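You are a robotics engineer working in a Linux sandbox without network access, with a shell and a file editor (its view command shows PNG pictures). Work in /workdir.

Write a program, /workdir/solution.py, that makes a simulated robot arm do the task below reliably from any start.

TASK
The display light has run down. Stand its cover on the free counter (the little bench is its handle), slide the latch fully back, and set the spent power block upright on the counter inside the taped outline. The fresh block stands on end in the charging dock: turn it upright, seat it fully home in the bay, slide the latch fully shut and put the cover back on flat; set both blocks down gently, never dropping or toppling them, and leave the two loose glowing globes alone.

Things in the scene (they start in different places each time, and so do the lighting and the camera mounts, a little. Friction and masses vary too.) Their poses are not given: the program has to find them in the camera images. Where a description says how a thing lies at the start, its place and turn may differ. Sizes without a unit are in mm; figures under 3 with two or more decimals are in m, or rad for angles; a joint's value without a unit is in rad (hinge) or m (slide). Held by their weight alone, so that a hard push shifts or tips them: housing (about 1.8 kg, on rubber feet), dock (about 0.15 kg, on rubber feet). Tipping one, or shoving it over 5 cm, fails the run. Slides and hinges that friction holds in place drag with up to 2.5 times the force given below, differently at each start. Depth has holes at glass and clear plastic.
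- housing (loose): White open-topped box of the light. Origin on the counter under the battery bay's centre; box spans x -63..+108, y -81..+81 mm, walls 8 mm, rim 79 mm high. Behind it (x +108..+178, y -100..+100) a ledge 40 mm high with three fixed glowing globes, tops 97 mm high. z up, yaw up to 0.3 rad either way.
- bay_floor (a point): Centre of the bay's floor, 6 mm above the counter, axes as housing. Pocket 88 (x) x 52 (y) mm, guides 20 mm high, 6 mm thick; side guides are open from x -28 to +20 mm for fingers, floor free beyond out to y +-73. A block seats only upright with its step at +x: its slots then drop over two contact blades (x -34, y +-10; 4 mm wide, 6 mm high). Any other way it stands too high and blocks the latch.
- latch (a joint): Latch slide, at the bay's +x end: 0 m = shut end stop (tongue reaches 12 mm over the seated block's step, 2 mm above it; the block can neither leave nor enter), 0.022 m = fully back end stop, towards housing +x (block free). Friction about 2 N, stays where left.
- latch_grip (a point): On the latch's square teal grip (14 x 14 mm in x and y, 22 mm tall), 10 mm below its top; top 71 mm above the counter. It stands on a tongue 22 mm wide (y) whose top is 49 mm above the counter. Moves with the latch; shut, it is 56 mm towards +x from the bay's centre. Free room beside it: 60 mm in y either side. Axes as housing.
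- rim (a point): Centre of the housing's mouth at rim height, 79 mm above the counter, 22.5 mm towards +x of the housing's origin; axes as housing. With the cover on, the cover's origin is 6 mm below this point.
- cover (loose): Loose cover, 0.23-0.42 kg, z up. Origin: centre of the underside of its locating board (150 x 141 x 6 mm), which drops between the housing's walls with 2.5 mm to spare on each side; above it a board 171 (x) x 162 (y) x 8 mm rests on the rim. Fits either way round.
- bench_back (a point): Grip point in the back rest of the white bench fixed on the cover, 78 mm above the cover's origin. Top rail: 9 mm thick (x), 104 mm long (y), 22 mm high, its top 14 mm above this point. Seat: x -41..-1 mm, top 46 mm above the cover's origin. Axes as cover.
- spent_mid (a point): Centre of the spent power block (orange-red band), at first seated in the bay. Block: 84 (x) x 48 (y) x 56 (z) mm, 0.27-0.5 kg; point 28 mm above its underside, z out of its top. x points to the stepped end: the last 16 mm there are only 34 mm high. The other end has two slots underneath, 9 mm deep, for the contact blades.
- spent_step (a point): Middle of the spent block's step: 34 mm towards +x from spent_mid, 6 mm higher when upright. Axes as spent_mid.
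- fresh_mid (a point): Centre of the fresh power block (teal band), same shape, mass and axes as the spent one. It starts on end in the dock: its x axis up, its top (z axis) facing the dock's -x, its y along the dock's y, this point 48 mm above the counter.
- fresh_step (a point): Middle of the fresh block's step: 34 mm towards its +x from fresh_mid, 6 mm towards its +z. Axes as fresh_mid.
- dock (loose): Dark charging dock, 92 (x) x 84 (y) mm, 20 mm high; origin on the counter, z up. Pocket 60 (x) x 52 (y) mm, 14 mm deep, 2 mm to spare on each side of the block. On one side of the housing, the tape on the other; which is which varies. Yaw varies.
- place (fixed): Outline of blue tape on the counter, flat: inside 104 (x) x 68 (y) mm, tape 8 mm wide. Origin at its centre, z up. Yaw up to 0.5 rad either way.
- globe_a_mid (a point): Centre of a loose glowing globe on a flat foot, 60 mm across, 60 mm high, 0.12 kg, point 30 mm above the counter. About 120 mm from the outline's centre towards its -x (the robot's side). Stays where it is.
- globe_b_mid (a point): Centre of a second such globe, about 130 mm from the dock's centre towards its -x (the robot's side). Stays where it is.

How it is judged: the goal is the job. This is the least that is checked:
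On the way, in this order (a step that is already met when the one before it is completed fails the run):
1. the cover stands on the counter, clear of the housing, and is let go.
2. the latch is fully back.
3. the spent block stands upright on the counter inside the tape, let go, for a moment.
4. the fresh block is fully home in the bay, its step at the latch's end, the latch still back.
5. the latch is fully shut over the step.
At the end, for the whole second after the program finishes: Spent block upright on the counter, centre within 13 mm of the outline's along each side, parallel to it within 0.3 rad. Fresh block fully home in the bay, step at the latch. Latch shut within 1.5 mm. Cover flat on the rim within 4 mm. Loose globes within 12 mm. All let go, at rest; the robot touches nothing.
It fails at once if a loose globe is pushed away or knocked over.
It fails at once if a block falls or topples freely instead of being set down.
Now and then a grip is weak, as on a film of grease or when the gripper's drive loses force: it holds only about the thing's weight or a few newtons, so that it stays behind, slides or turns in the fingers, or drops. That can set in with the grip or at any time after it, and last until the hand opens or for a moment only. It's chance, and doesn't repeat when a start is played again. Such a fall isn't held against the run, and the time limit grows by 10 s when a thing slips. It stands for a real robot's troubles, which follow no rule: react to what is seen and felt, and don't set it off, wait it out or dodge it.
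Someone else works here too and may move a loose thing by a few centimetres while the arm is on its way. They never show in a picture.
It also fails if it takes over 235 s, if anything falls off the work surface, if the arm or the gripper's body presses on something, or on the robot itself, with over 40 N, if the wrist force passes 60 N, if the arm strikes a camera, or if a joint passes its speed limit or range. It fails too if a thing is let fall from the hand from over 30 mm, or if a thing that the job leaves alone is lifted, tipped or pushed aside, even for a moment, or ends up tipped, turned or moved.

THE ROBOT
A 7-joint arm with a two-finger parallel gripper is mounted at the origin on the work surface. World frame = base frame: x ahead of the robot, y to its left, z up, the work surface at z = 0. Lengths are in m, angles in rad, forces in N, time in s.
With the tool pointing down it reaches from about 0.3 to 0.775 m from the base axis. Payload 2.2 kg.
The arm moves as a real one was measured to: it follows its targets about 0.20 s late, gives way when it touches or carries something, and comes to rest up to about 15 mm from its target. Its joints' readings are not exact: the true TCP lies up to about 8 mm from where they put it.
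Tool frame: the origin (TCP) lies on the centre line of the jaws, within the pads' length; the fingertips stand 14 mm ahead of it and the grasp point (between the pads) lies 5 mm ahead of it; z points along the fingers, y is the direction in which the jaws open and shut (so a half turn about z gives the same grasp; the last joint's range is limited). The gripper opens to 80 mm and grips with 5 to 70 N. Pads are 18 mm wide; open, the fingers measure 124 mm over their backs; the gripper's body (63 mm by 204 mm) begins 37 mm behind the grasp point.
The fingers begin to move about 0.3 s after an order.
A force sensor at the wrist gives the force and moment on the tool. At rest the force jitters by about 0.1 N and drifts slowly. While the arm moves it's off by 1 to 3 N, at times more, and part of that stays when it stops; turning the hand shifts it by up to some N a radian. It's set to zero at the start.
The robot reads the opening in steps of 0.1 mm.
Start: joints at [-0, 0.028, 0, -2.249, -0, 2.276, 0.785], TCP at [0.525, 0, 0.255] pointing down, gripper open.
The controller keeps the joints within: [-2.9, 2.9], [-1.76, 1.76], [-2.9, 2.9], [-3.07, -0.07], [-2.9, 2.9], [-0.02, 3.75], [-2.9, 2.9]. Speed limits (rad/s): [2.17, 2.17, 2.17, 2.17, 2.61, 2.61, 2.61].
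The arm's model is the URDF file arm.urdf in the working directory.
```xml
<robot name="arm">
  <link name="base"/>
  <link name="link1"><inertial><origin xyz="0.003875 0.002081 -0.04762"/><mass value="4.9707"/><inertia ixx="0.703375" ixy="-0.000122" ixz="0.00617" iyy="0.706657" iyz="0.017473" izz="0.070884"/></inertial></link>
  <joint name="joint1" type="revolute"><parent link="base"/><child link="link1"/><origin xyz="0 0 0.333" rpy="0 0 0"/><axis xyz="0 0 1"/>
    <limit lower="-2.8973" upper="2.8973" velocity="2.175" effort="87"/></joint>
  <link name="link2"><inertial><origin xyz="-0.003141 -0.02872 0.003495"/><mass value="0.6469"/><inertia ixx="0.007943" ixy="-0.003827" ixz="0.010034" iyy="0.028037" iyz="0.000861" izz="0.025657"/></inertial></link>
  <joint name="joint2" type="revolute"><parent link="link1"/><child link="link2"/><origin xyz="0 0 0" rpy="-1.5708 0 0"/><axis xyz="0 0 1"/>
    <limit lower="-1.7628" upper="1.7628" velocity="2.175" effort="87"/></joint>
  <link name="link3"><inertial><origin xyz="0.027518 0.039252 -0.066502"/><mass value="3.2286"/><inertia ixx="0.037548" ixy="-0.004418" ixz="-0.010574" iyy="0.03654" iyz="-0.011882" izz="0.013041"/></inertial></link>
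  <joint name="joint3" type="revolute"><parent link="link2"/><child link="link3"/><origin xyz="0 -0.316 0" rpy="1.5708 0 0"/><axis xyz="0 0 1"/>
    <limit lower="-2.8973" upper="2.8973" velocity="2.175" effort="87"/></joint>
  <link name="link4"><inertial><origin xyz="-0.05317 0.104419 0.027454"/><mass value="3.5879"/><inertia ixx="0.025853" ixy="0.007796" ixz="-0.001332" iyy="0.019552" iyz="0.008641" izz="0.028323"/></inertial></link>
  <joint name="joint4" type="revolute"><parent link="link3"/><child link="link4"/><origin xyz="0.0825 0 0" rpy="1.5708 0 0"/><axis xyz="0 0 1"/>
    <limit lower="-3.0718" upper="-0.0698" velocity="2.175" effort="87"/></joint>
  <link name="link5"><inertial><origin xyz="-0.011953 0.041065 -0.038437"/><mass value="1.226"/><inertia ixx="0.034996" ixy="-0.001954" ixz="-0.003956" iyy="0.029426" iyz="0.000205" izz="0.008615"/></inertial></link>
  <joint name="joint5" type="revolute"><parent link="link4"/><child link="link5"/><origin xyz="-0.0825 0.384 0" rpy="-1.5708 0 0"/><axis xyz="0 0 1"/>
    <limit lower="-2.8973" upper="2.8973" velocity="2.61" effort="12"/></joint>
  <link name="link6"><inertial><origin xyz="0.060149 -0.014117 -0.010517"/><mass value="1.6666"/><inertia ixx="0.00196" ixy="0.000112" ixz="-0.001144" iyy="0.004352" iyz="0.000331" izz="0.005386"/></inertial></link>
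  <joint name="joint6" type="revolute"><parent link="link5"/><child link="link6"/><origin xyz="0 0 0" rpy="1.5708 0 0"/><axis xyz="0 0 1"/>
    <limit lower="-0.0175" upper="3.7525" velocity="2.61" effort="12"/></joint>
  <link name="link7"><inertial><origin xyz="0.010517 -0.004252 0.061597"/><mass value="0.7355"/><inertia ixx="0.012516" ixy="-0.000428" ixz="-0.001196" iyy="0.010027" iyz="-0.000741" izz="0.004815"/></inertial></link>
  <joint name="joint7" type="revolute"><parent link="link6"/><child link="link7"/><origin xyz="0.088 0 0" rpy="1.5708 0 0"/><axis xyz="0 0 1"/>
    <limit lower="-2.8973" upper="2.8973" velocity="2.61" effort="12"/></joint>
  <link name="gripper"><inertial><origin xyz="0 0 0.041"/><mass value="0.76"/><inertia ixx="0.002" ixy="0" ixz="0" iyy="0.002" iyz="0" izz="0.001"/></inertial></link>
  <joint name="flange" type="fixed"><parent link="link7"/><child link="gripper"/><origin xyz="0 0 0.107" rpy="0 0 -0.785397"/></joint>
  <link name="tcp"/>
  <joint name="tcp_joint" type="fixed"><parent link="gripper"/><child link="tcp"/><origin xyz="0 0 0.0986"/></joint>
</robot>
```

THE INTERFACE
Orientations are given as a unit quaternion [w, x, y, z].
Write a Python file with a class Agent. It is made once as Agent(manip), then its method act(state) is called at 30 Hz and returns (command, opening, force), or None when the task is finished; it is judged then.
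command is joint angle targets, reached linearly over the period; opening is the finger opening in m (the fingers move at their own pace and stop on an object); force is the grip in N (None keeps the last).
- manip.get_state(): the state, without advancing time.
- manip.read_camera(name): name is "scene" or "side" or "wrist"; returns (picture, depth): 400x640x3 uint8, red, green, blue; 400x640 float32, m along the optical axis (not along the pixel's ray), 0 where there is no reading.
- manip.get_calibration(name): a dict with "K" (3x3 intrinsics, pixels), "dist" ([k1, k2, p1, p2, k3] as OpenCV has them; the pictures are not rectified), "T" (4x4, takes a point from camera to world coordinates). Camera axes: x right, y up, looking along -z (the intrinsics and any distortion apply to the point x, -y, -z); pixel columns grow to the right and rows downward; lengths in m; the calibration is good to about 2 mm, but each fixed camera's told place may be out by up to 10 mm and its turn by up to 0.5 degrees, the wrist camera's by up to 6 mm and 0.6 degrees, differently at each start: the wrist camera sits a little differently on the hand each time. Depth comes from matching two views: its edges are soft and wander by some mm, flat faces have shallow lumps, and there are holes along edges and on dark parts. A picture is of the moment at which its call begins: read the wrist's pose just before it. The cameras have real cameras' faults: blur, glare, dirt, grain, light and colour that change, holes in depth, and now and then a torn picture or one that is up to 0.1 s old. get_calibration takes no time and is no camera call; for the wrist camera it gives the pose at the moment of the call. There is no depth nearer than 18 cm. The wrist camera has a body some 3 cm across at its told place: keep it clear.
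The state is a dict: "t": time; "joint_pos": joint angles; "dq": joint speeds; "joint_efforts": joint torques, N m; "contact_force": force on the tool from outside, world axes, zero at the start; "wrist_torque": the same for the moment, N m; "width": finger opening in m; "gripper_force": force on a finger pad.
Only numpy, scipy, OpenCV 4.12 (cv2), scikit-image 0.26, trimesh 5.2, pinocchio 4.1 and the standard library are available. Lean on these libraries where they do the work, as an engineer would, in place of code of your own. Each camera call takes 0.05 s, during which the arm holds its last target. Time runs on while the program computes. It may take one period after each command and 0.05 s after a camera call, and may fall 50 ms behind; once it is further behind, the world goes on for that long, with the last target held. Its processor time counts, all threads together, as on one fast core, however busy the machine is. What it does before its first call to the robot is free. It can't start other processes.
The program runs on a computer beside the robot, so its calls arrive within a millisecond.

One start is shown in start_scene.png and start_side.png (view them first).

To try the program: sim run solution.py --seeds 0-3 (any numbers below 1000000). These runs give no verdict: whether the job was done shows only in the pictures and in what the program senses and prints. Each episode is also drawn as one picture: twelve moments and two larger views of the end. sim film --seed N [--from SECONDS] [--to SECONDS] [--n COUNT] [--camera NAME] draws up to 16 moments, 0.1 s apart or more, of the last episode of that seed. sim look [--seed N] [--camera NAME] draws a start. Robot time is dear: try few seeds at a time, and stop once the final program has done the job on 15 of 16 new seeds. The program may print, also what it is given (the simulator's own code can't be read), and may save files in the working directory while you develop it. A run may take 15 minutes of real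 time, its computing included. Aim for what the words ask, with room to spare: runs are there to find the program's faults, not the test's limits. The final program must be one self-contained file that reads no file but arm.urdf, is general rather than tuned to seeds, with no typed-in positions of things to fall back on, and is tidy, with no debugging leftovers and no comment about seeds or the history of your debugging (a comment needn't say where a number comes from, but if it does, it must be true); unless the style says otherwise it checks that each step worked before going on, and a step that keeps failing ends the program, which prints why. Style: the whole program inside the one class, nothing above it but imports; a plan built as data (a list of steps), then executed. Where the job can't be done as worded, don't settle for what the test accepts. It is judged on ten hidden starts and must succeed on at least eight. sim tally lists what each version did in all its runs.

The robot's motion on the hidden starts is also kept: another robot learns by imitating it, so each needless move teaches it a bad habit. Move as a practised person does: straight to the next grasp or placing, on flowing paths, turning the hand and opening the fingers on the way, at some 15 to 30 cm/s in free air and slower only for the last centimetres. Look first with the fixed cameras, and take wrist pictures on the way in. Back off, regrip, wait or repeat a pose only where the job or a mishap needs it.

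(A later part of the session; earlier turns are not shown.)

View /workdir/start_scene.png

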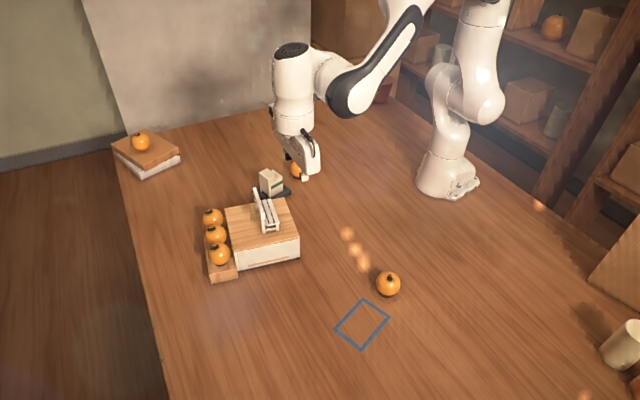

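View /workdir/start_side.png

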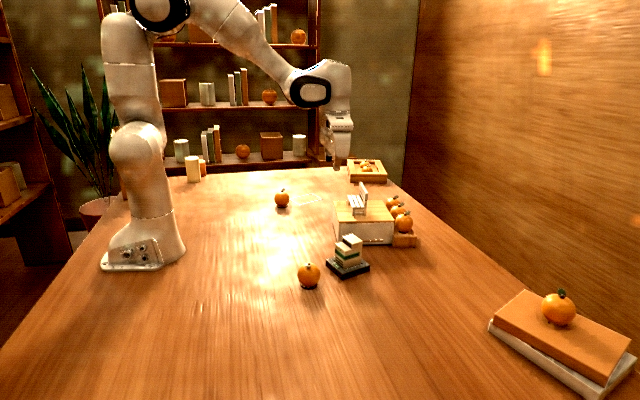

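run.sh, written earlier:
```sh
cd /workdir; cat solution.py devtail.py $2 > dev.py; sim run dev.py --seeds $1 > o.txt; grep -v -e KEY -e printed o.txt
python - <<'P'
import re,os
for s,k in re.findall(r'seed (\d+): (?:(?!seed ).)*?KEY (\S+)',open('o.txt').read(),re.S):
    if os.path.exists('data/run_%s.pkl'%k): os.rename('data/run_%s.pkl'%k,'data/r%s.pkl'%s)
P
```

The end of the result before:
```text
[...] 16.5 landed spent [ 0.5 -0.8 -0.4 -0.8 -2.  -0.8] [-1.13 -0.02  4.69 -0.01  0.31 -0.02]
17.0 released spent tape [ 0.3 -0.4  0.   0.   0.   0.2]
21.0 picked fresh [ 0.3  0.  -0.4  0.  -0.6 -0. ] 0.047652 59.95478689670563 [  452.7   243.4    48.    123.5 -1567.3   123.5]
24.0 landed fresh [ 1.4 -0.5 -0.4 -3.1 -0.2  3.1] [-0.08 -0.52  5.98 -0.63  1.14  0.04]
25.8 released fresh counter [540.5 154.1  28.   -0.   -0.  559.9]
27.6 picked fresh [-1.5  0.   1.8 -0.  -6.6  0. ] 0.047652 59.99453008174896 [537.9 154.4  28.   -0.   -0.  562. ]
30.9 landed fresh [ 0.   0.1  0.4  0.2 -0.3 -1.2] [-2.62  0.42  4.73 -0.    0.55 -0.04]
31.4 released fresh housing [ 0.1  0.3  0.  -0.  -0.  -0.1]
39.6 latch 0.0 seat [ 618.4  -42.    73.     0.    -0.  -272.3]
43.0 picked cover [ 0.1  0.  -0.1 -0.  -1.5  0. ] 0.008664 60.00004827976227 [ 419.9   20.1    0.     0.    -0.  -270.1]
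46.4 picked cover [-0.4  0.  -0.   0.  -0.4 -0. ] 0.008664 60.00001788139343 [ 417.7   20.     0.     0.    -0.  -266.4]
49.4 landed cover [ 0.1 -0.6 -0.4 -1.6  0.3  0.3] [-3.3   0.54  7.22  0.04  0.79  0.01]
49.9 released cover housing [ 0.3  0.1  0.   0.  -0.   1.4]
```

```bash
cd /workdir; python show.py 11 efipv 31 47; cp a.png c.png; python show.py 9 p; python show.py 8,9,10,11 ei | grep -v globe | grep -e icp -e ==
```

View /workdir/c.png

View /workdir/a.png

```text
== seed 11
31.4 released fresh housing [ 0.1  0.3  0.  -0.  -0.  -0.1]
31.4    #41 fresh [ 1.3  0.1  1.1  0.  -0.  19.8] q0.60 v0.01 z0.052
32.7 icp housing [  0.4   0.6   0.    0.   -0.  -22.6] 0.92
32.7 icp housing [-1.5 -0.5  0.   0.  -0.  -2.5] 0.93
34.9    #42 latch [ 7.4 -0.8  0.  -0.  -0.  -2.5] q0.85 v0.00 z0.062
36.8 icp housing [ 0.3  0.1  0.   0.  -0.  -7.1] 0.9
36.8 icp dock [-6.1  1.4  0.   0.  -0.  -8.5] 0.79
36.8 icp cover [-4.6 -4.5  0.  -0.  -0.  -9.1] 0.9
36.8 icp spent [  2.2  -0.6   0.    0.   -0.  -51.2] 0.93
36.8 icp globe_a [ 3.2 -3.1  0.   0.   0.   7.8] 0.97
36.8 icp globe_b [   2.7   -2.1    0.     0.    -0.  -124.4] 0.88
37.2    #43 housing+fresh [-1.  -0.7 -0.7 -0.  -0.  -1.9] q0.77 v0.02 z0.109
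37.5    #44 housing+fresh [ 0.3 -0.4 -0.7 -0.  -0.   1.4] q0.76 v0.08 z0.103
37.8    #45 housing+fresh [-0.3  0.9 -0.   0.   0.  -0.1] q0.61 v0.06 z0.081
38.2 icp housing [ 1.   0.3  0.   0.  -0.  -7.7] 0.88
38.2 icp housing [ 2.5  0.6  0.   0.  -0.  -4.8] 0.91
39.6 latch 0.0 seat [ 618.4  -42.    73.     0.    -0.  -272.3]
39.6    #46 latch [-5.4 -0.2  0.   0.  -0.   1.7] q0.98 v0.00 z0.062
41.3    #47 cover [  5.3   0.8  -0.4   0.    0.  -61.3] q0.00 v0.21 z0.125
41.6    #48 cover [ 1.5  0.1  0.9  0.  -0.  -8.6] q0.71 v0.05 z0.126
41.9    #49 cover [-0.3 -0.1  1.7 -0.   0.   0.9] q0.72 v0.08 z0.118
42.1    #50 cover [-1.1 -0.5  1.6 -0.   0.  -0.5] q0.54 v0.07 z0.097
42.6 icp housing [-1.5 -0.   0.   0.  -0.  -1.3] 0.9
42.6 icp dock [ -6.5   2.3   0.    0.   -0.  -10.5] 0.75
42.6 icp spent [-5.   1.7  0.  -0.   0.  12.7] 0.93
42.6 icp globe_a [-2.3 -5.   0.   0.   0.  39. ] 0.95
42.6 icp globe_b [   1.7   -0.8    0.     0.    -0.  -221.1] 0.83
43.0 picked cover [ 0.1  0.  -0.1 -0.  -1.5  0. ] 0.008664 60.00004827976227 [ 419.9   20.1    0.     0.    -0.  -270.1]
43.0    #51 cover* [-0.4 -0.6  0.2  0.2 -1.4 -1.6] q0.94 v0.00 z0.079
45.4    #52 cover [-2.3 -0.1 -0.3 -0.  -0.   3.3] q0.87 v0.00 z0.079
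46.0 icp housing [-1.2  0.6  0.   0.  -0.  -6.5] 0.9
46.0 icp dock [-6.7  2.1  0.   0.   0.  21.5] 0.72
46.0 icp spent [ -3.9   0.1   0.    0.   -0.  -10.4] 0.9
46.0 icp globe_a [-1.2 -4.7  0.   0.   0.  68.5] 0.96
46.0 icp globe_b [  0.9  -1.6   0.    0.   -0.  -17.5] 0.91
46.4 picked cover [-0.4  0.  -0.   0.  -0.4 -0. ] 0.008664 60.00001788139343 [ 417.7   20.     0.     0.    -0.  -266.4]
46.4    #53 cover* [-0.  -0.6  0.2 -0.1 -1.7 -2.1] q0.95 v0.00 z0.079
47.0    #54 cover* [-0.  -0.   0.1 -0.4 -0.4 -0. ] q0.95 v0.10 z0.086
== seed 9
== seed 8
0.0 icp housing [603.1 -32.5   0.    0.    0.  172.7] 0.91
0.0 icp dock [466.  256.2   0.    0.    0.  160.2] 0.88
3.5 icp housing [  6.   -2.6   0.    0.   -0.  -22.2] 0.93
3.5 icp housing [-1.1 -7.2  0.   0.  -0.  -2. ] 0.92
9.8 icp housing [  0.6   0.2   0.    0.   -0.  -14.7] 0.91
9.8 icp housing [  0.1  -0.9   0.    0.   -0.  -15.6] 0.93
13.2 icp dock [ -3.    1.6   0.    0.   -0.  -68.7] 0.9
13.2 icp cover [-0.3 -0.4  0.   0.  -0.   7.5] 0.89
20.7 icp housing [  0.3   0.8   0.    0.   -0.  -13.6] 0.91
20.7 icp cover [-0.4  3.3  0.  -0.   0.  -9.5] 0.89
20.7 icp spent [  2.4  -0.    0.   -0.   -0.  -11.1] 0.94
27.0 icp housing [  0.2   0.3   0.    0.   -0.  -11.4] 0.9
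27.0 icp dock [ 2.2 -0.7  0.   0.   0.   6.8] 0.77
27.0 icp cover [  3.9   3.4  -0.   -0.    0.  -41.8] 0.86
27.0 icp spent [ 2.6  0.1  0.   0.   0.  36. ] 0.95
32.5 icp housing [ -0.8  -0.4   0.    0.   -0.  -12. ] 0.92
32.5 icp housing [  0.4  -0.2   0.    0.   -0.  -12.2] 0.93
38.0 icp housing [ -0.7   0.4   0.    0.   -0.  -15.5] 0.91
38.0 icp dock [  2.4  -0.6   0.    0.   -0.  -10.3] 0.8
38.0 icp spent [ 0.1  0.4  0.   0.   0.  40.2] 0.95
40.0 icp housing [  0.6   0.9   0.    0.   -0.  -16.3] 0.91
== seed 9
0.0 icp housing [536.3 -23.5   0.    0.    0.  172.8] 0.91
0.0 icp dock [ 507.5 -309.     0.     0.     0.   220.9] 0.92
3.2 icp housing [ -3.4  11.1   0.    0.   -0.  -17. ] 0.92
3.2 icp housing [-7.8  6.3  0.   0.   0.  16.4] 0.93
9.6 icp housing [  2.6   0.6   0.    0.   -0.  -15.4] 0.9
9.6 icp housing [ 0.7 -0.5  0.   0.   0.  16.8] 0.91
12.9 icp dock [ 0.1  0.9  0.   0.   0.  25.5] 0.96
12.9 icp cover [-2.4 -2.6 -0.  -0.   0.   8.7] 0.91
21.4 icp housing [0.  0.3 0.  0.  0.  4.6] 0.91
21.4 icp cover [ -2.9   1.8  -0.    0.   -0.  -18.7] 0.89
21.4 icp spent [-2.6 -1.1  0.  -0.  -0.  31.5] 0.96
28.7 icp housing [ 0.  -0.6  0.   0.  -0.  -3.6] 0.9
28.7 icp dock [ 3.2 -0.6  0.   0.   0.  63.8] 0.89
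28.7 icp cover [ -2.5   0.6  -0.    0.   -0.  -34.8] 0.9
28.7 icp spent [-0.1 -1.3  0.  -0.  -0.  31.2] 0.95
34.6 icp housing [ -0.3   0.2   0.    0.   -0.  -21.5] 0.92
34.6 icp housing [ 1.2 -1.7  0.   0.   0.   5.8] 0.93
40.2 icp housing [-0.5  0.1  0.   0.  -0.  -1.7] 0.91
40.2 icp dock [ 2.  -0.1  0.   0.   0.  11.8] 0.84
40.2 icp spent [ -1.5   0.1   0.    0.    0.  -40.2] 0.95
42.2 icp housing [-0.4  0.4  0.   0.  -0.  -5.7] 0.91
== seed 10
0.0 icp housing [ 565.7    8.2    0.     0.    -0.  -207.9] 0.92
0.0 icp dock [483.2 290.1   0.    0.    0.  240.1] 0.83
3.0 icp housing [ -0.8   9.6   0.    0.   -0.  -26.8] 0.93
3.0 icp housing [ -3.3   7.5   0.    0.   -0.  -12.6] 0.91
9.2 icp housing [  4.3   3.5   0.    0.   -0.  -22.5] 0.9
9.2 icp housing [ 2.2  2.2  0.   0.  -0.  -9.9] 0.91
12.6 icp dock [ -5.2  -0.3   0.    0.   -0.  -11.3] 0.94
12.6 icp cover [ -5.3   1.6   0.   -0.   -0.  -16.3] 0.89
20.9 icp housing [ -2.1   1.4   0.    0.   -0.  -17.5] 0.89
20.9 icp cover [ -3.8   1.3   0.   -0.   -0.  -29.4] 0.9
20.9 icp spent [ -0.3   1.2   0.   -0.    0.  -29.2] 0.92
27.7 icp housing [ -1.9   1.3   0.    0.   -0.  -17.5] 0.9
27.7 icp dock [ -4.7   1.    0.    0.   -0.  -30.2] 0.82
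27.7 icp cover [  -5.2   -6.7    0.    -0.    -0.  -161. ] 0.86
27.7 icp spent [-0.3  1.5  0.   0.  -0.  11.5] 0.92
33.3 icp housing [ -1.3   0.3   0.    0.   -0.  -17.6] 0.91
33.3 icp housing [  2.7  -0.2   0.    0.   -0.  -11.8] 0.89
38.9 icp housing [ -1.7   1.3   0.    0.   -0.  -19.7] 0.9
38.9 icp dock [ -1.1   1.7   0.    0.   -0.  -67.5] 0.81
38.9 icp spent [ 0.5  1.9  0.   0.  -0.   2.2] 0.93
40.9 icp housing [ -2.2   0.9   0.    0.   -0.  -17.7] 0.9
== seed 11
0.0 icp housing [ 605.2  -37.7    0.     0.    -0.  -275.3] 0.86
0.0 icp dock [449.3 245.7   0.    0.    0.  190.6] 0.8
3.0 icp housing [  3.4  -5.2   0.    0.   -0.  -13.3] 0.9
3.0 icp housing [1.9 2.3 0.  0.  0.  5.2] 0.91
9.8 icp housing [  0.2   1.2   0.    0.   -0.  -16.9] 0.89
9.8 icp housing [1.4 0.4 0.  0.  0.  4. ] 0.91
13.1 icp dock [ 0.3 -2.6  0.   0.   0.  17.1] 0.92
13.1 icp cover [ -5.   -2.3   0.   -0.   -0.  -40.2] 0.91
20.6 icp housing [-0.3  0.7  0.   0.  -0.  -8.9] 0.88
20.6 icp cover [ -4.4  -3.1   0.   -0.   -0.  -11.2] 0.91
20.6 icp spent [ -2.3  -0.3   0.    0.   -0.  -16.5] 0.93
27.2 icp housing [ 0.7  0.2  0.   0.  -0.  -3.4] 0.89
27.2 icp dock [ -4.5   1.5   0.    0.   -0.  -92.2] 0.77
27.2 icp cover [  -0.    -4.3    0.    -0.    -0.  -114. ] 0.82
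27.2 icp spent [-1.7  0.1  0.  -0.   0.  14.3] 0.94
32.7 icp housing [  0.4   0.6   0.    0.   -0.  -22.6] 0.92
32.7 icp housing [-1.5 -0.5  0.   0.  -0.  -2.5] 0.93
36.8 icp housing [ 0.3  0.1  0.   0.  -0.  -7.1] 0.9
36.8 icp dock [-6.1  1.4  0.   0.  -0.  -8.5] 0.79
36.8 icp cover [-4.6 -4.5  0.  -0.  -0.  -9.1] 0.9
36.8 icp spent [  2.2  -0.6   0.    0.   -0.  -51.2] 0.93
38.2 icp housing [ 1.   0.3  0.   0.  -0.  -7.7] 0.88
38.2 icp housing [ 2.5  0.6  0.   0.  -0.  -4.8] 0.91
42.6 icp housing [-1.5 -0.   0.   0.  -0.  -1.3] 0.9
42.6 icp dock [ -6.5   2.3   0.    0.   -0.  -10.5] 0.75
42.6 icp spent [-5.   1.7  0.  -0.   0.  12.7] 0.93
46.0 icp housing [-1.2  0.6  0.   0.  -0.  -6.5] 0.9
46.0 icp dock [-6.7  2.1  0.   0.   0.  21.5] 0.72
46.0 icp spent [ -3.9   0.1   0.    0.   -0.  -10.4] 0.9
48.0 icp housing [ -0.1   0.5   0.    0.   -0.  -11. ] 0.88
```

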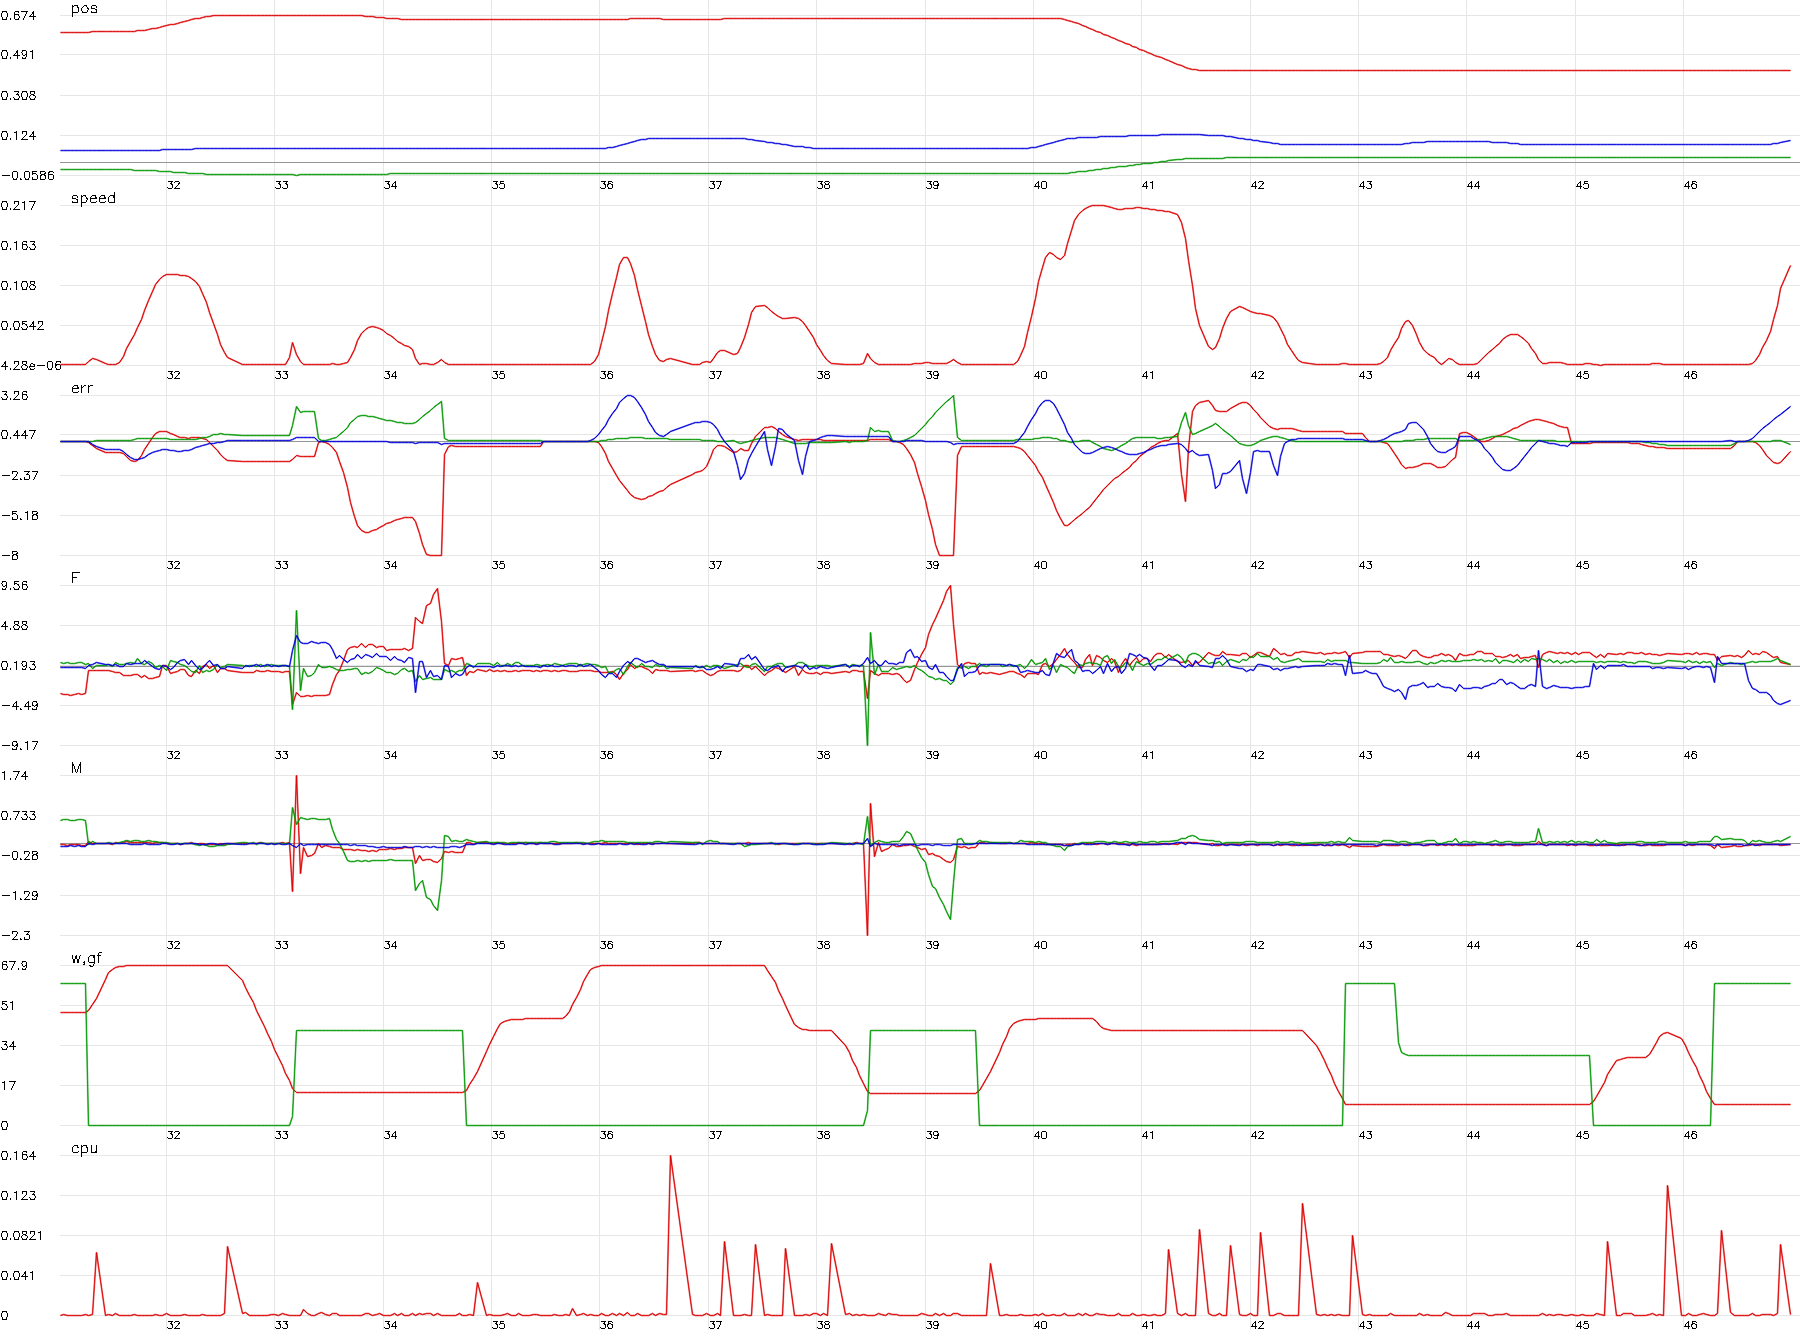

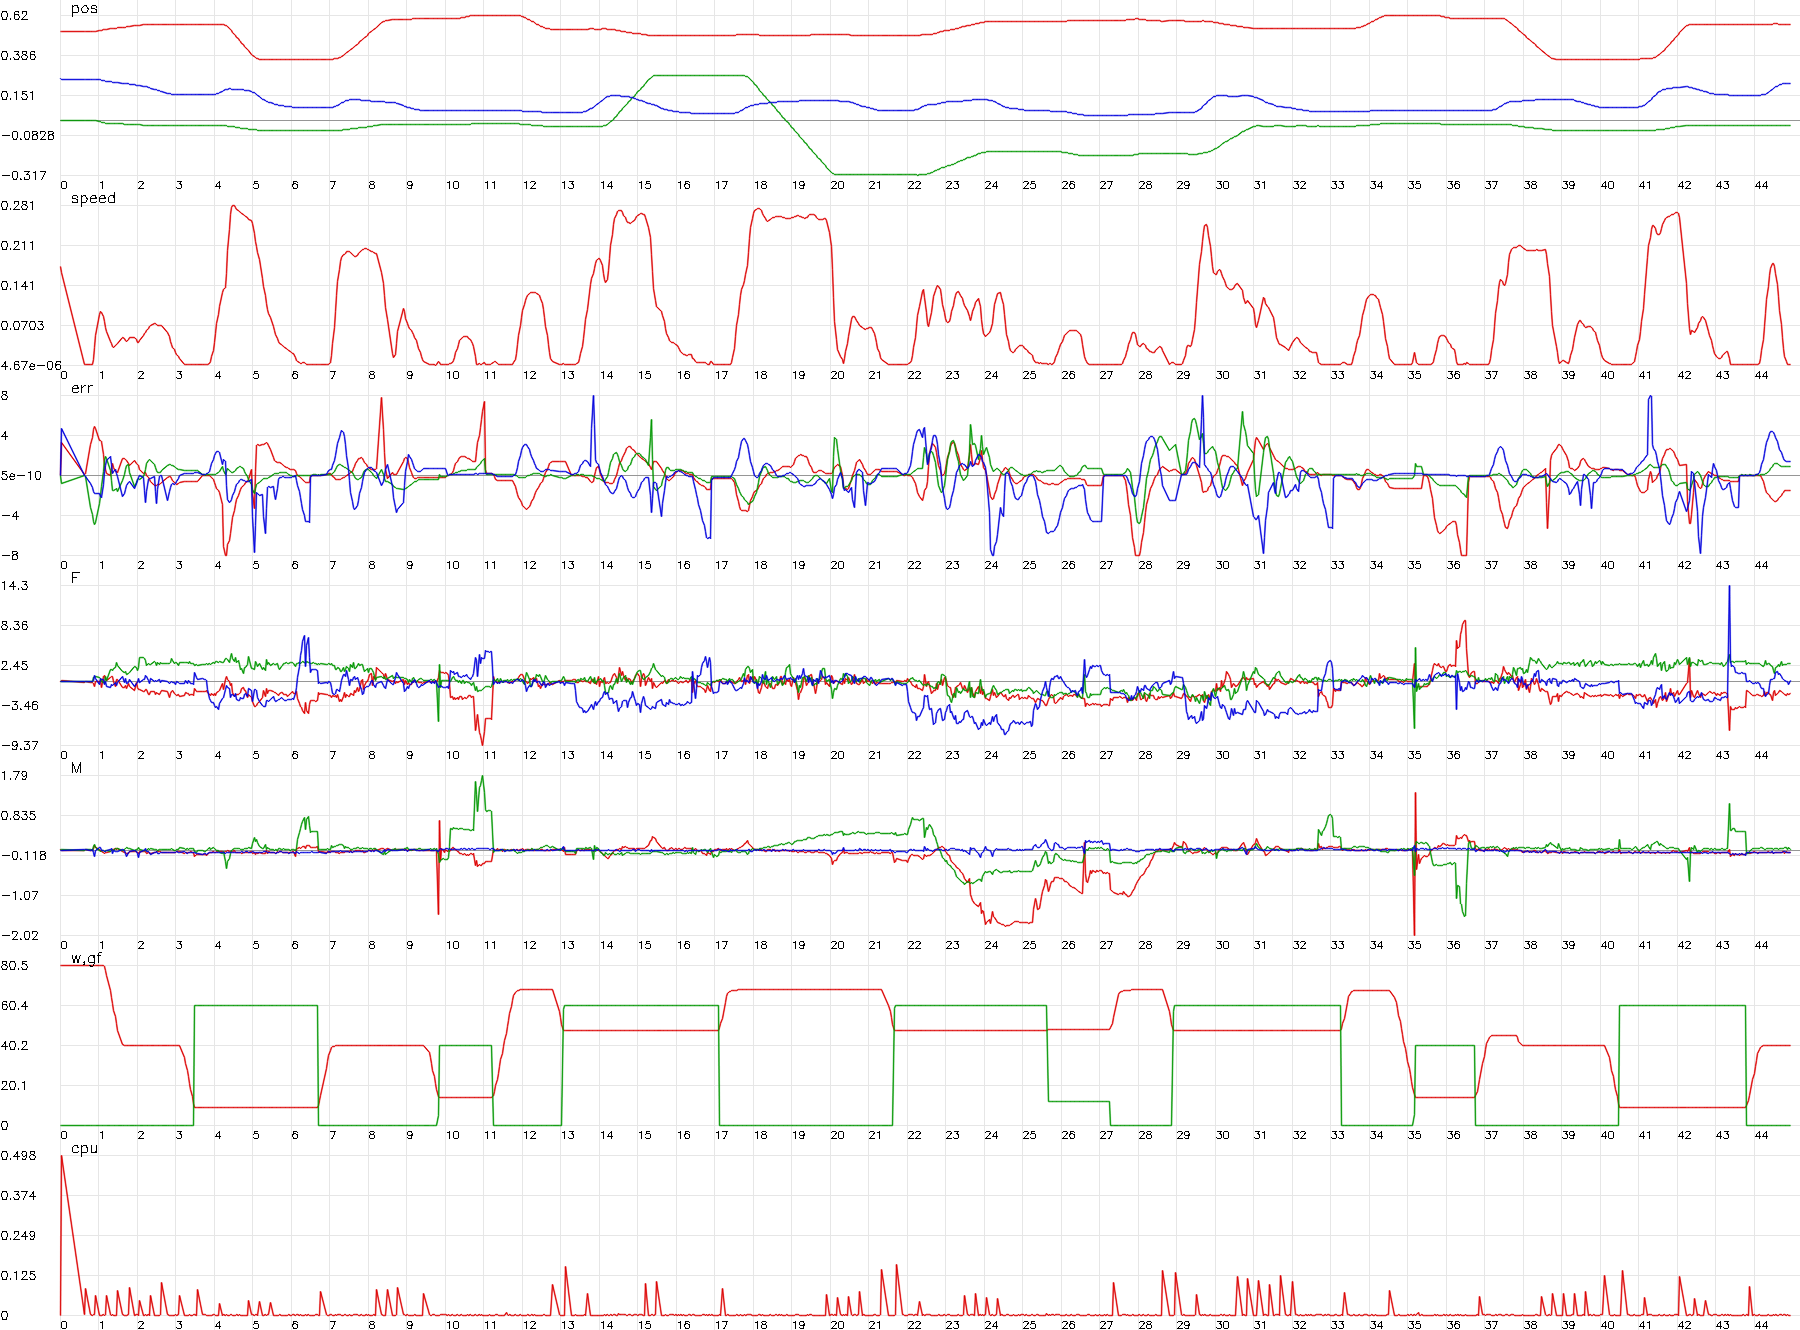

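```bash
cd /workdir; python - <<'E'
from ed import *
edit(("""        yield from self.open(0.068 if sign > 0 else 0.045, 0.02)
        if sign < 0:
            self.see_latch(self.wrist_view())
        if not felt or abs(self.latch_position() - position) > 0.003:
            raise self.Mishap("the latch did not reach its end stop")
""","""        yield from self.open(0.068 if sign > 0 else 0.04, 0.02)

        def arrived():
            return felt and abs(self.latch_position() - position) < 0.0035

        if not arrived():
            yield from self.withdraw(0.05)
            view = self.wrist_view()
            self.see("housing", view)
            self.at["latch"] = self.at["housing"] @ self.pose(self.LATCH_BACK / 2)
            self.see_latch(view, 0.0)
            if not arrived():
                raise self.Mishap("the latch did not reach its end stop")
"""),
("""@ axis
        self.hold_here()
""","""@ axis
        self.hold_here(0.0015 * sign * axis)
"""),
("def see_latch(self, view):","def see_latch(self, view, reluctance):"),("0.01], 0.4)","0.01], reluctance)"),("            self.see_latch(view)\n","            self.see_latch(view, 0.4)\n"),
("""            yield from self.withdraw((clear - self.target)[2, 3])""","""            yield from self.withdraw((clear - self.target)[2, 3] + 0.001)"""),("self.route(self.target, 0.02)","self.route(self.target, 0)"),
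("lowest[-1] = max(lowest[-1], line[-1, 2] + hover)","lowest[-1] = max(lowest[-1] + 0.012, line[-1, 2] + hover)"),
("""        guides = 0.02 if self.held == "fresh" and base == "housing" else 0.0
        stops = self.route(goal(), 0.05)
""","""        lip = {"fresh": 0.02, "cover": 0.006}[self.held] if base == "housing" else 0.0
        stops = self.route(goal(), 0.04)
"""),
("""        stops.append((self.pose(z=guides + 0.018) @ goal(), 0.1))
        return (yield from self.feel_down(stops, goal, base))""","""        return (yield from self.feel_down(stops, goal, base, lip + 0.015))"""),
("wrench = yield from self.feel_down(stops, goal, base)","wrench = yield from self.feel_down(stops, goal, None, height + 0.007)"),
("""        if onward is not None:
            cost += np.linalg.norm(spots - onward[:2, 3], axis=1)
        cost = cost[:, None] + 0.1 * np.abs(turns)
""","""        cost = cost[:, None] + 0.12 * np.abs(turns)
        if onward is not None:
            askew = self.to_vector(flat @ grasp)[3] - np.arctan2(onward[1, 0], onward[0, 0])
            cost += np.linalg.norm(spots - onward[:2, 3], axis=1)[:, None]
            cost += 0.12 * np.abs(np.add(askew, turns))
"""),
("clock > gate_time - 0.6","clock > gate_time - 0.2"),("clock > gate_time + 0.25 and","clock > gate_time + 0.35 and"),("halt = gate and clock > gate_time - 0.1","halt = gate and clock > gate_time + 0.1"),
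("""                way = (goal() - self.hand())[:3, 3]
                self.picture_next = np.linalg.norm(way[:2]) < 0.06 and (way[2] < -0.018 or not seen)
""","""                worthwhile = watched and (self.hand() - goal())[2, 3] > 0.018
                self.picture_next = clock > gate_time + 0.02 and (worthwhile or not seen)
"""),
("    def survey(self, names):","    def survey(self, names, least=0.012):"),
("""            moved = self.apart(self.at[name], found)
            if share > 0.6 and moved > (0.004 if name == "housing" else 0.01):""","""            if share > 0.6 and self.apart(self.at[name], found) > least:"""),
("""            if decisive:
                self.survey([name])""","""            if decisive:
                self.survey([name], 0.005)"""),
("""< 0.04:
            self.survey([name])""","""< 0.04:
            self.survey([name], 0.005)"""),
)
method('feel_down','''
    def feel_down(self, stops, goal, base, caution):
        """Pass the stops and sink, slowly from the height `caution`, until the held thing bears
        on something. Return the wrench that this adds."""
        calm = []

        def landed():
            if (self.target - goal())[2, 3] > caution:
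                return False
            if len(calm) < 9:
                calm.append(self.wrench(2))
            push = self.wrench(2)[2] - np.median(calm, axis=0)[2]
            self.touching = push > 2
            return push > 4.5 and len(calm) == 9

        sink = [(self.pose(z=height) @ goal(), speed)
                for height, speed in ((caution, 0.1), (0.004, self.SLOW), (-0.014, 0.018))]
        yield from self.move(stops + sink, goal, base, len(stops), landed)
        yield from self.wait(0.13)
        return self.wrench(4) - np.median(calm, axis=0)
''')
method('hold_here','''
    def hold_here(self, push=(0, 0, 0)):
        """Make the hand's present pose its target, but for a slight push."""
        self.target = self.last_target = self.pose(*push) @ self.hand()
        self.joints = self.inverse(self.target, self.state["joint_pos"] + self.joint_offset, 1, 0)[0]
        self.trail = deque([(self.state["t"] - k * self.PERIOD, self.joints) for k in (6, 1)],
                           maxlen=8)
        self.picture_next = False
''')
E
cat > f_move.py <<'E'

_B2 = Agent
class Agent(_B2):
    "every watched thing is believed 3 cm off once, as if someone had moved it"
    def route(s, goal, hover): return super().route(goal, hover)
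    def upset(s, name, tag):
        s.done = getattr(s, 'done', set())
        if tag in s.done or name in (None, 'tape'): return
        s.done.add(tag); b = s.base_of(name); a = np.random.uniform(0, 6.3)
        new = s.pose(.03 * np.cos(a), .03 * np.sin(a)) @ s.at[b] @ s.pose(yaw=np.random.uniform(-.15, .15))
        if b == 'housing': s.cover_home = new @ np.linalg.inv(s.at[b]) @ s.cover_home
        s.relocate(b, new); s.ev('UPSET', b, round(a, 1))
    def reach(s, name, *a):
        s.upset(name, name + str(s.rests_on.get('cover') if name == 'cover' else '')); yield from super().reach(name, *a)
    def lower(s, goal, base=None):
        s.upset(base, 'l' + s.held); return (yield from super().lower(goal, base))
E
bash run.sh 12-14 f_move.py; python show.py 12,13,14 e
```

```text
seed 12: ran (49.43 s, 1.2 s of it while the program computed)
  peaks (forces smoothed over 0.04 s; joint_speed as a share of its limit): {'wrist_N': 9.27, 'joint_speed': 0.63}
    END 47.6
seed 13: ran (51.33 s, 1.52 s of it while the program computed)
  peaks (forces smoothed over 0.04 s; joint_speed as a share of its limit): {'wrist_N': 12.85, 'joint_speed': 0.74}
    15.7 s, set the spent block in the outline: the grip is weak; trying again.
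    END 49.5
seed 14: ran (49.71 s, 1.24 s of it while the program computed)
  peaks (forces smoothed over 0.04 s; joint_speed as a share of its limit): {'wrist_N': 10.48, 'joint_speed': 0.63}
    END 48.0
seed 12 drawn, picture: /workdir/pics/film_36_12.png
seed 13 drawn, picture: /workdir/pics/film_36_13.png
seed 14 drawn, picture: /workdir/pics/film_36_14.png
3 run
== seed 12
0.0 UPSET housing 1.2
3.9 picked cover [ 0.6  0.  -0.  -0.   2.2  0. ] 0.008664 59.986889362335205 [ 532.4   32.5   73.     0.    -0.  -184.4]
7.1 landed cover [-0.  -0.6 -0.2 -4.5  1.5 -1.7] [-0.15 -0.83  5.12 -0.07  0.23  0.01]
7.5 released cover counter [ 540.8  394.6    0.     0.    -0.  -185.5]
7.5 UPSET housing 2.7
12.7 latch 0.022 seat [ 531.9   31.5   73.     0.    -0.  -183.9]
12.7 UPSET housing 5.2
15.8 picked spent [ 0.2  0.  -0.  -0.  -0.2  0. ] 0.047652 59.99882161617279 [ 509.    36.4   34.     0.    -0.  -185.6]
18.7 landed spent [ 0.4  0.7 -0.3  2.5 -3.  -2.7] [-0.92 -0.35  6.67 -0.24  0.37 -0.01]
19.2 released spent tape [ 0.5  0.7 -0.   0.  -0.  -3.4]
19.2 UPSET dock 0.7
23.7 picked fresh [-0.4 -0.   0.1  0.  -0.7 -0. ] 0.047652 59.89476263523102 [  531.2  -220.9    48.     86.3 -1569.1    86.3]
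26.3 landed fresh [ 0.3 -0.2  0.9 -3.6  1.   0.4] [-0.46  0.6   4.21  0.12  0.9  -0.14]
28.1 released fresh counter [ 525.1 -341.2   28.     0.     0.   110.9]
30.1 picked fresh [-2.4 -0.   1.2  0.  -5.1 -0. ] 0.047652 59.99638795852661 [ 523.  -339.6   28.     0.     0.   110.8]
30.1 UPSET housing 5.9
34.7 landed fresh [ 0.1 -0.1  0.5 -0.1 -1.3  1.4] [-1.69 -0.39  4.03 -0.03  0.34  0.  ]
35.1 released fresh housing [ 0.2 -0.1  0.   0.   0.   1.4]
38.7 latch 0.0 seat [ 531.4   32.5   73.     0.    -0.  -180.6]
38.7 UPSET cover 1.7
42.8 picked cover [0.1 0.  0.4 0.  1.3 0. ] 0.008664 60.000572204589844 [ 541.2  395.1   -0.     0.    -0.  -187.2]
42.8 UPSET housing 1.6
46.2 landed cover [ 0.4 -0.2  0.2 -0.9  0.   5. ] [-3.88  1.28  7.95  0.15  0.85  0.03]
46.6 released cover housing [ 0.2  0.4  0.   0.  -0.   4.9]
== seed 13
0.0 UPSET housing 2.0
3.9 picked cover [ 0.4  0.  -0.4 -0.  -0.4  0. ] 0.008664 59.99777913093567 [ 546.6   71.2   73.     0.    -0.  -132.5]
6.5 landed cover [ 0.2 -0.1  0.2 -2.2 -1.5  0.3] [-1.32 -0.54  5.24 -0.06  0.48  0.01]
6.9 released cover counter [ 330.2   95.3    0.     0.    -0.  -131.9]
6.9 UPSET housing 0.2
12.1 latch 0.022 seat [ 546.6   69.2   73.     0.    -0.  -132.8]
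12.1 UPSET housing 3.8
15.3 picked spent [ 0.9 -0.  -0.4 -0.   0.8 -0. ] 0.047652 59.98298943042755 [ 523.8   73.9   34.     0.    -0.  -137.2]
18.5 picked spent [ 0.4 -0.  -0.1 -0.   0.8 -0. ] 0.047652 59.9901419878006 [ 522.2   74.    34.     0.    -0.  -144.3]
21.4 landed spent [ 0.6  0.  -0.3 -0.8 -2.8  3.8] [-0.33 -0.02  2.22 -0.03  0.11  0.  ]
21.8 released spent tape [ 0.3  0.2  0.   0.  -0.   4. ]
21.8 UPSET dock 4.9
26.9 picked fresh [ 0.1 -0.  -0.3  0.  -0.4 -0. ] 0.047652 59.93066008959431 [  477.3  -264.9    48.     -2.7 -1570.8    -2.7]
29.5 landed fresh [ 0.5 -0.4 -0.  -4.3  0.4 -4.6] [-0.88  0.23  4.59  0.06  0.97 -0.02]
31.3 released fresh counter [ 494.6 -161.    28.     0.     0.    -4.1]
33.0 picked fresh [-1.  -0.   1.   0.  -6.1  0. ] 0.047652 59.995155930519104 [ 492.7 -160.    28.     0.     0.    -1.8]
33.0 UPSET housing 5.0
37.2 landed fresh [ 0.  -0.1  0.3 -0.8 -0.7  0.2] [-3.54 -0.56  7.12 -0.11  0.71 -0.02]
37.6 released fresh housing [ 0.   0.2 -0.   0.   0.   0.8]
41.1 latch 0.0 seat [ 546.2   70.9   73.     0.    -0.  -135.1]
41.1 UPSET cover 3.2
45.0 picked cover [ 0.   0.  -0.6  0.  -0.6 -0. ] 0.008664 59.995139837265015 [ 329.6   94.5   -0.     0.    -0.  -137.8]
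45.0 UPSET housing 5.0
48.0 landed cover [-0.2 -0.7 -0.2 -1.  -0.3  2.7] [-2.21 -0.97  5.55 -0.26  0.55 -0.  ]
48.5 released cover housing [ 0.7 -0.2  0.   0.  -0.   3.2]
== seed 14
0.0 UPSET housing 0.1
4.0 picked cover [0.7 0.  0.1 0.  2.6 0. ] 0.008664 59.9994957447052 [635.2  23.2  73.    0.    0.  230.9]
6.7 landed cover [-0.1 -0.1 -0.7 -3.   2.   1.9] [-1.93  0.25  6.94  0.1   0.61  0.  ]
7.2 released cover counter [435.2 -25.1   0.    0.   -0.  232.2]
7.2 UPSET housing 1.2
12.4 latch 0.022 seat [634.9  23.1  73.    0.    0.  232.3]
12.4 UPSET housing 4.8
15.6 picked spent [ 0.4 -0.  -0.2 -0.   0.5 -0. ] 0.047652 59.99658823013306 [611.8  19.4  34.    0.    0.  228. ]
19.3 landed spent [ 0.7 -1.1 -0.8 -0.3 -5.8 -0.5] [-1.6   0.8   6.52  0.11  0.13  0.02]
19.8 released spent tape [ 0.4 -1.   0.  -0.  -0.  -1. ]
19.8 UPSET dock 0.4
24.8 picked fresh [ 0.1  0.  -0.1  0.  -0.8  0. ] 0.047652 59.99744474887848 [  507.5   258.     48.    -10.3 -1570.8   -10.3]
27.6 landed fresh [0.7 0.  1.5 4.5 0.9 0.3] [ 1.08 -0.97  5.63 -0.02  1.07  0.09]
29.4 released fresh counter [494.9 365.1  28.   -0.   -0.  -12.7]
31.3 picked fresh [-0.9  0.   1.5  0.  -5.3 -0. ] 0.047652 59.999515414237976 [494.2 363.   28.   -0.   -0.  -18.9]
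31.3 UPSET housing 5.8
35.9 landed fresh [ 0.2  0.6  0.4  0.9 -1.  -0.6] [-2.04  0.19  3.36  0.04  0.45 -0.03]
36.4 released fresh housing [ 0.2  0.7  0.  -0.  -0.  -0.3]
39.9 latch 0.0 seat [634.   24.6  73.    0.    0.  227.4]
39.9 UPSET cover 4.6
43.6 picked cover [-1.1  0.  -0.2 -0.  -1.8  0. ] 0.008664 59.99500393867493 [434.8 -24.9  -0.    0.   -0.  228.3]
43.6 UPSET housing 4.9
46.5 landed cover [-0.8  0.   0.8 -0.7  1.   2.1] [-1.38 -0.97  1.75 -0.12  0.23 -0.03]
47.0 released cover housing [-0.  -1.  -0.  -0.  -0.   2.6]
```

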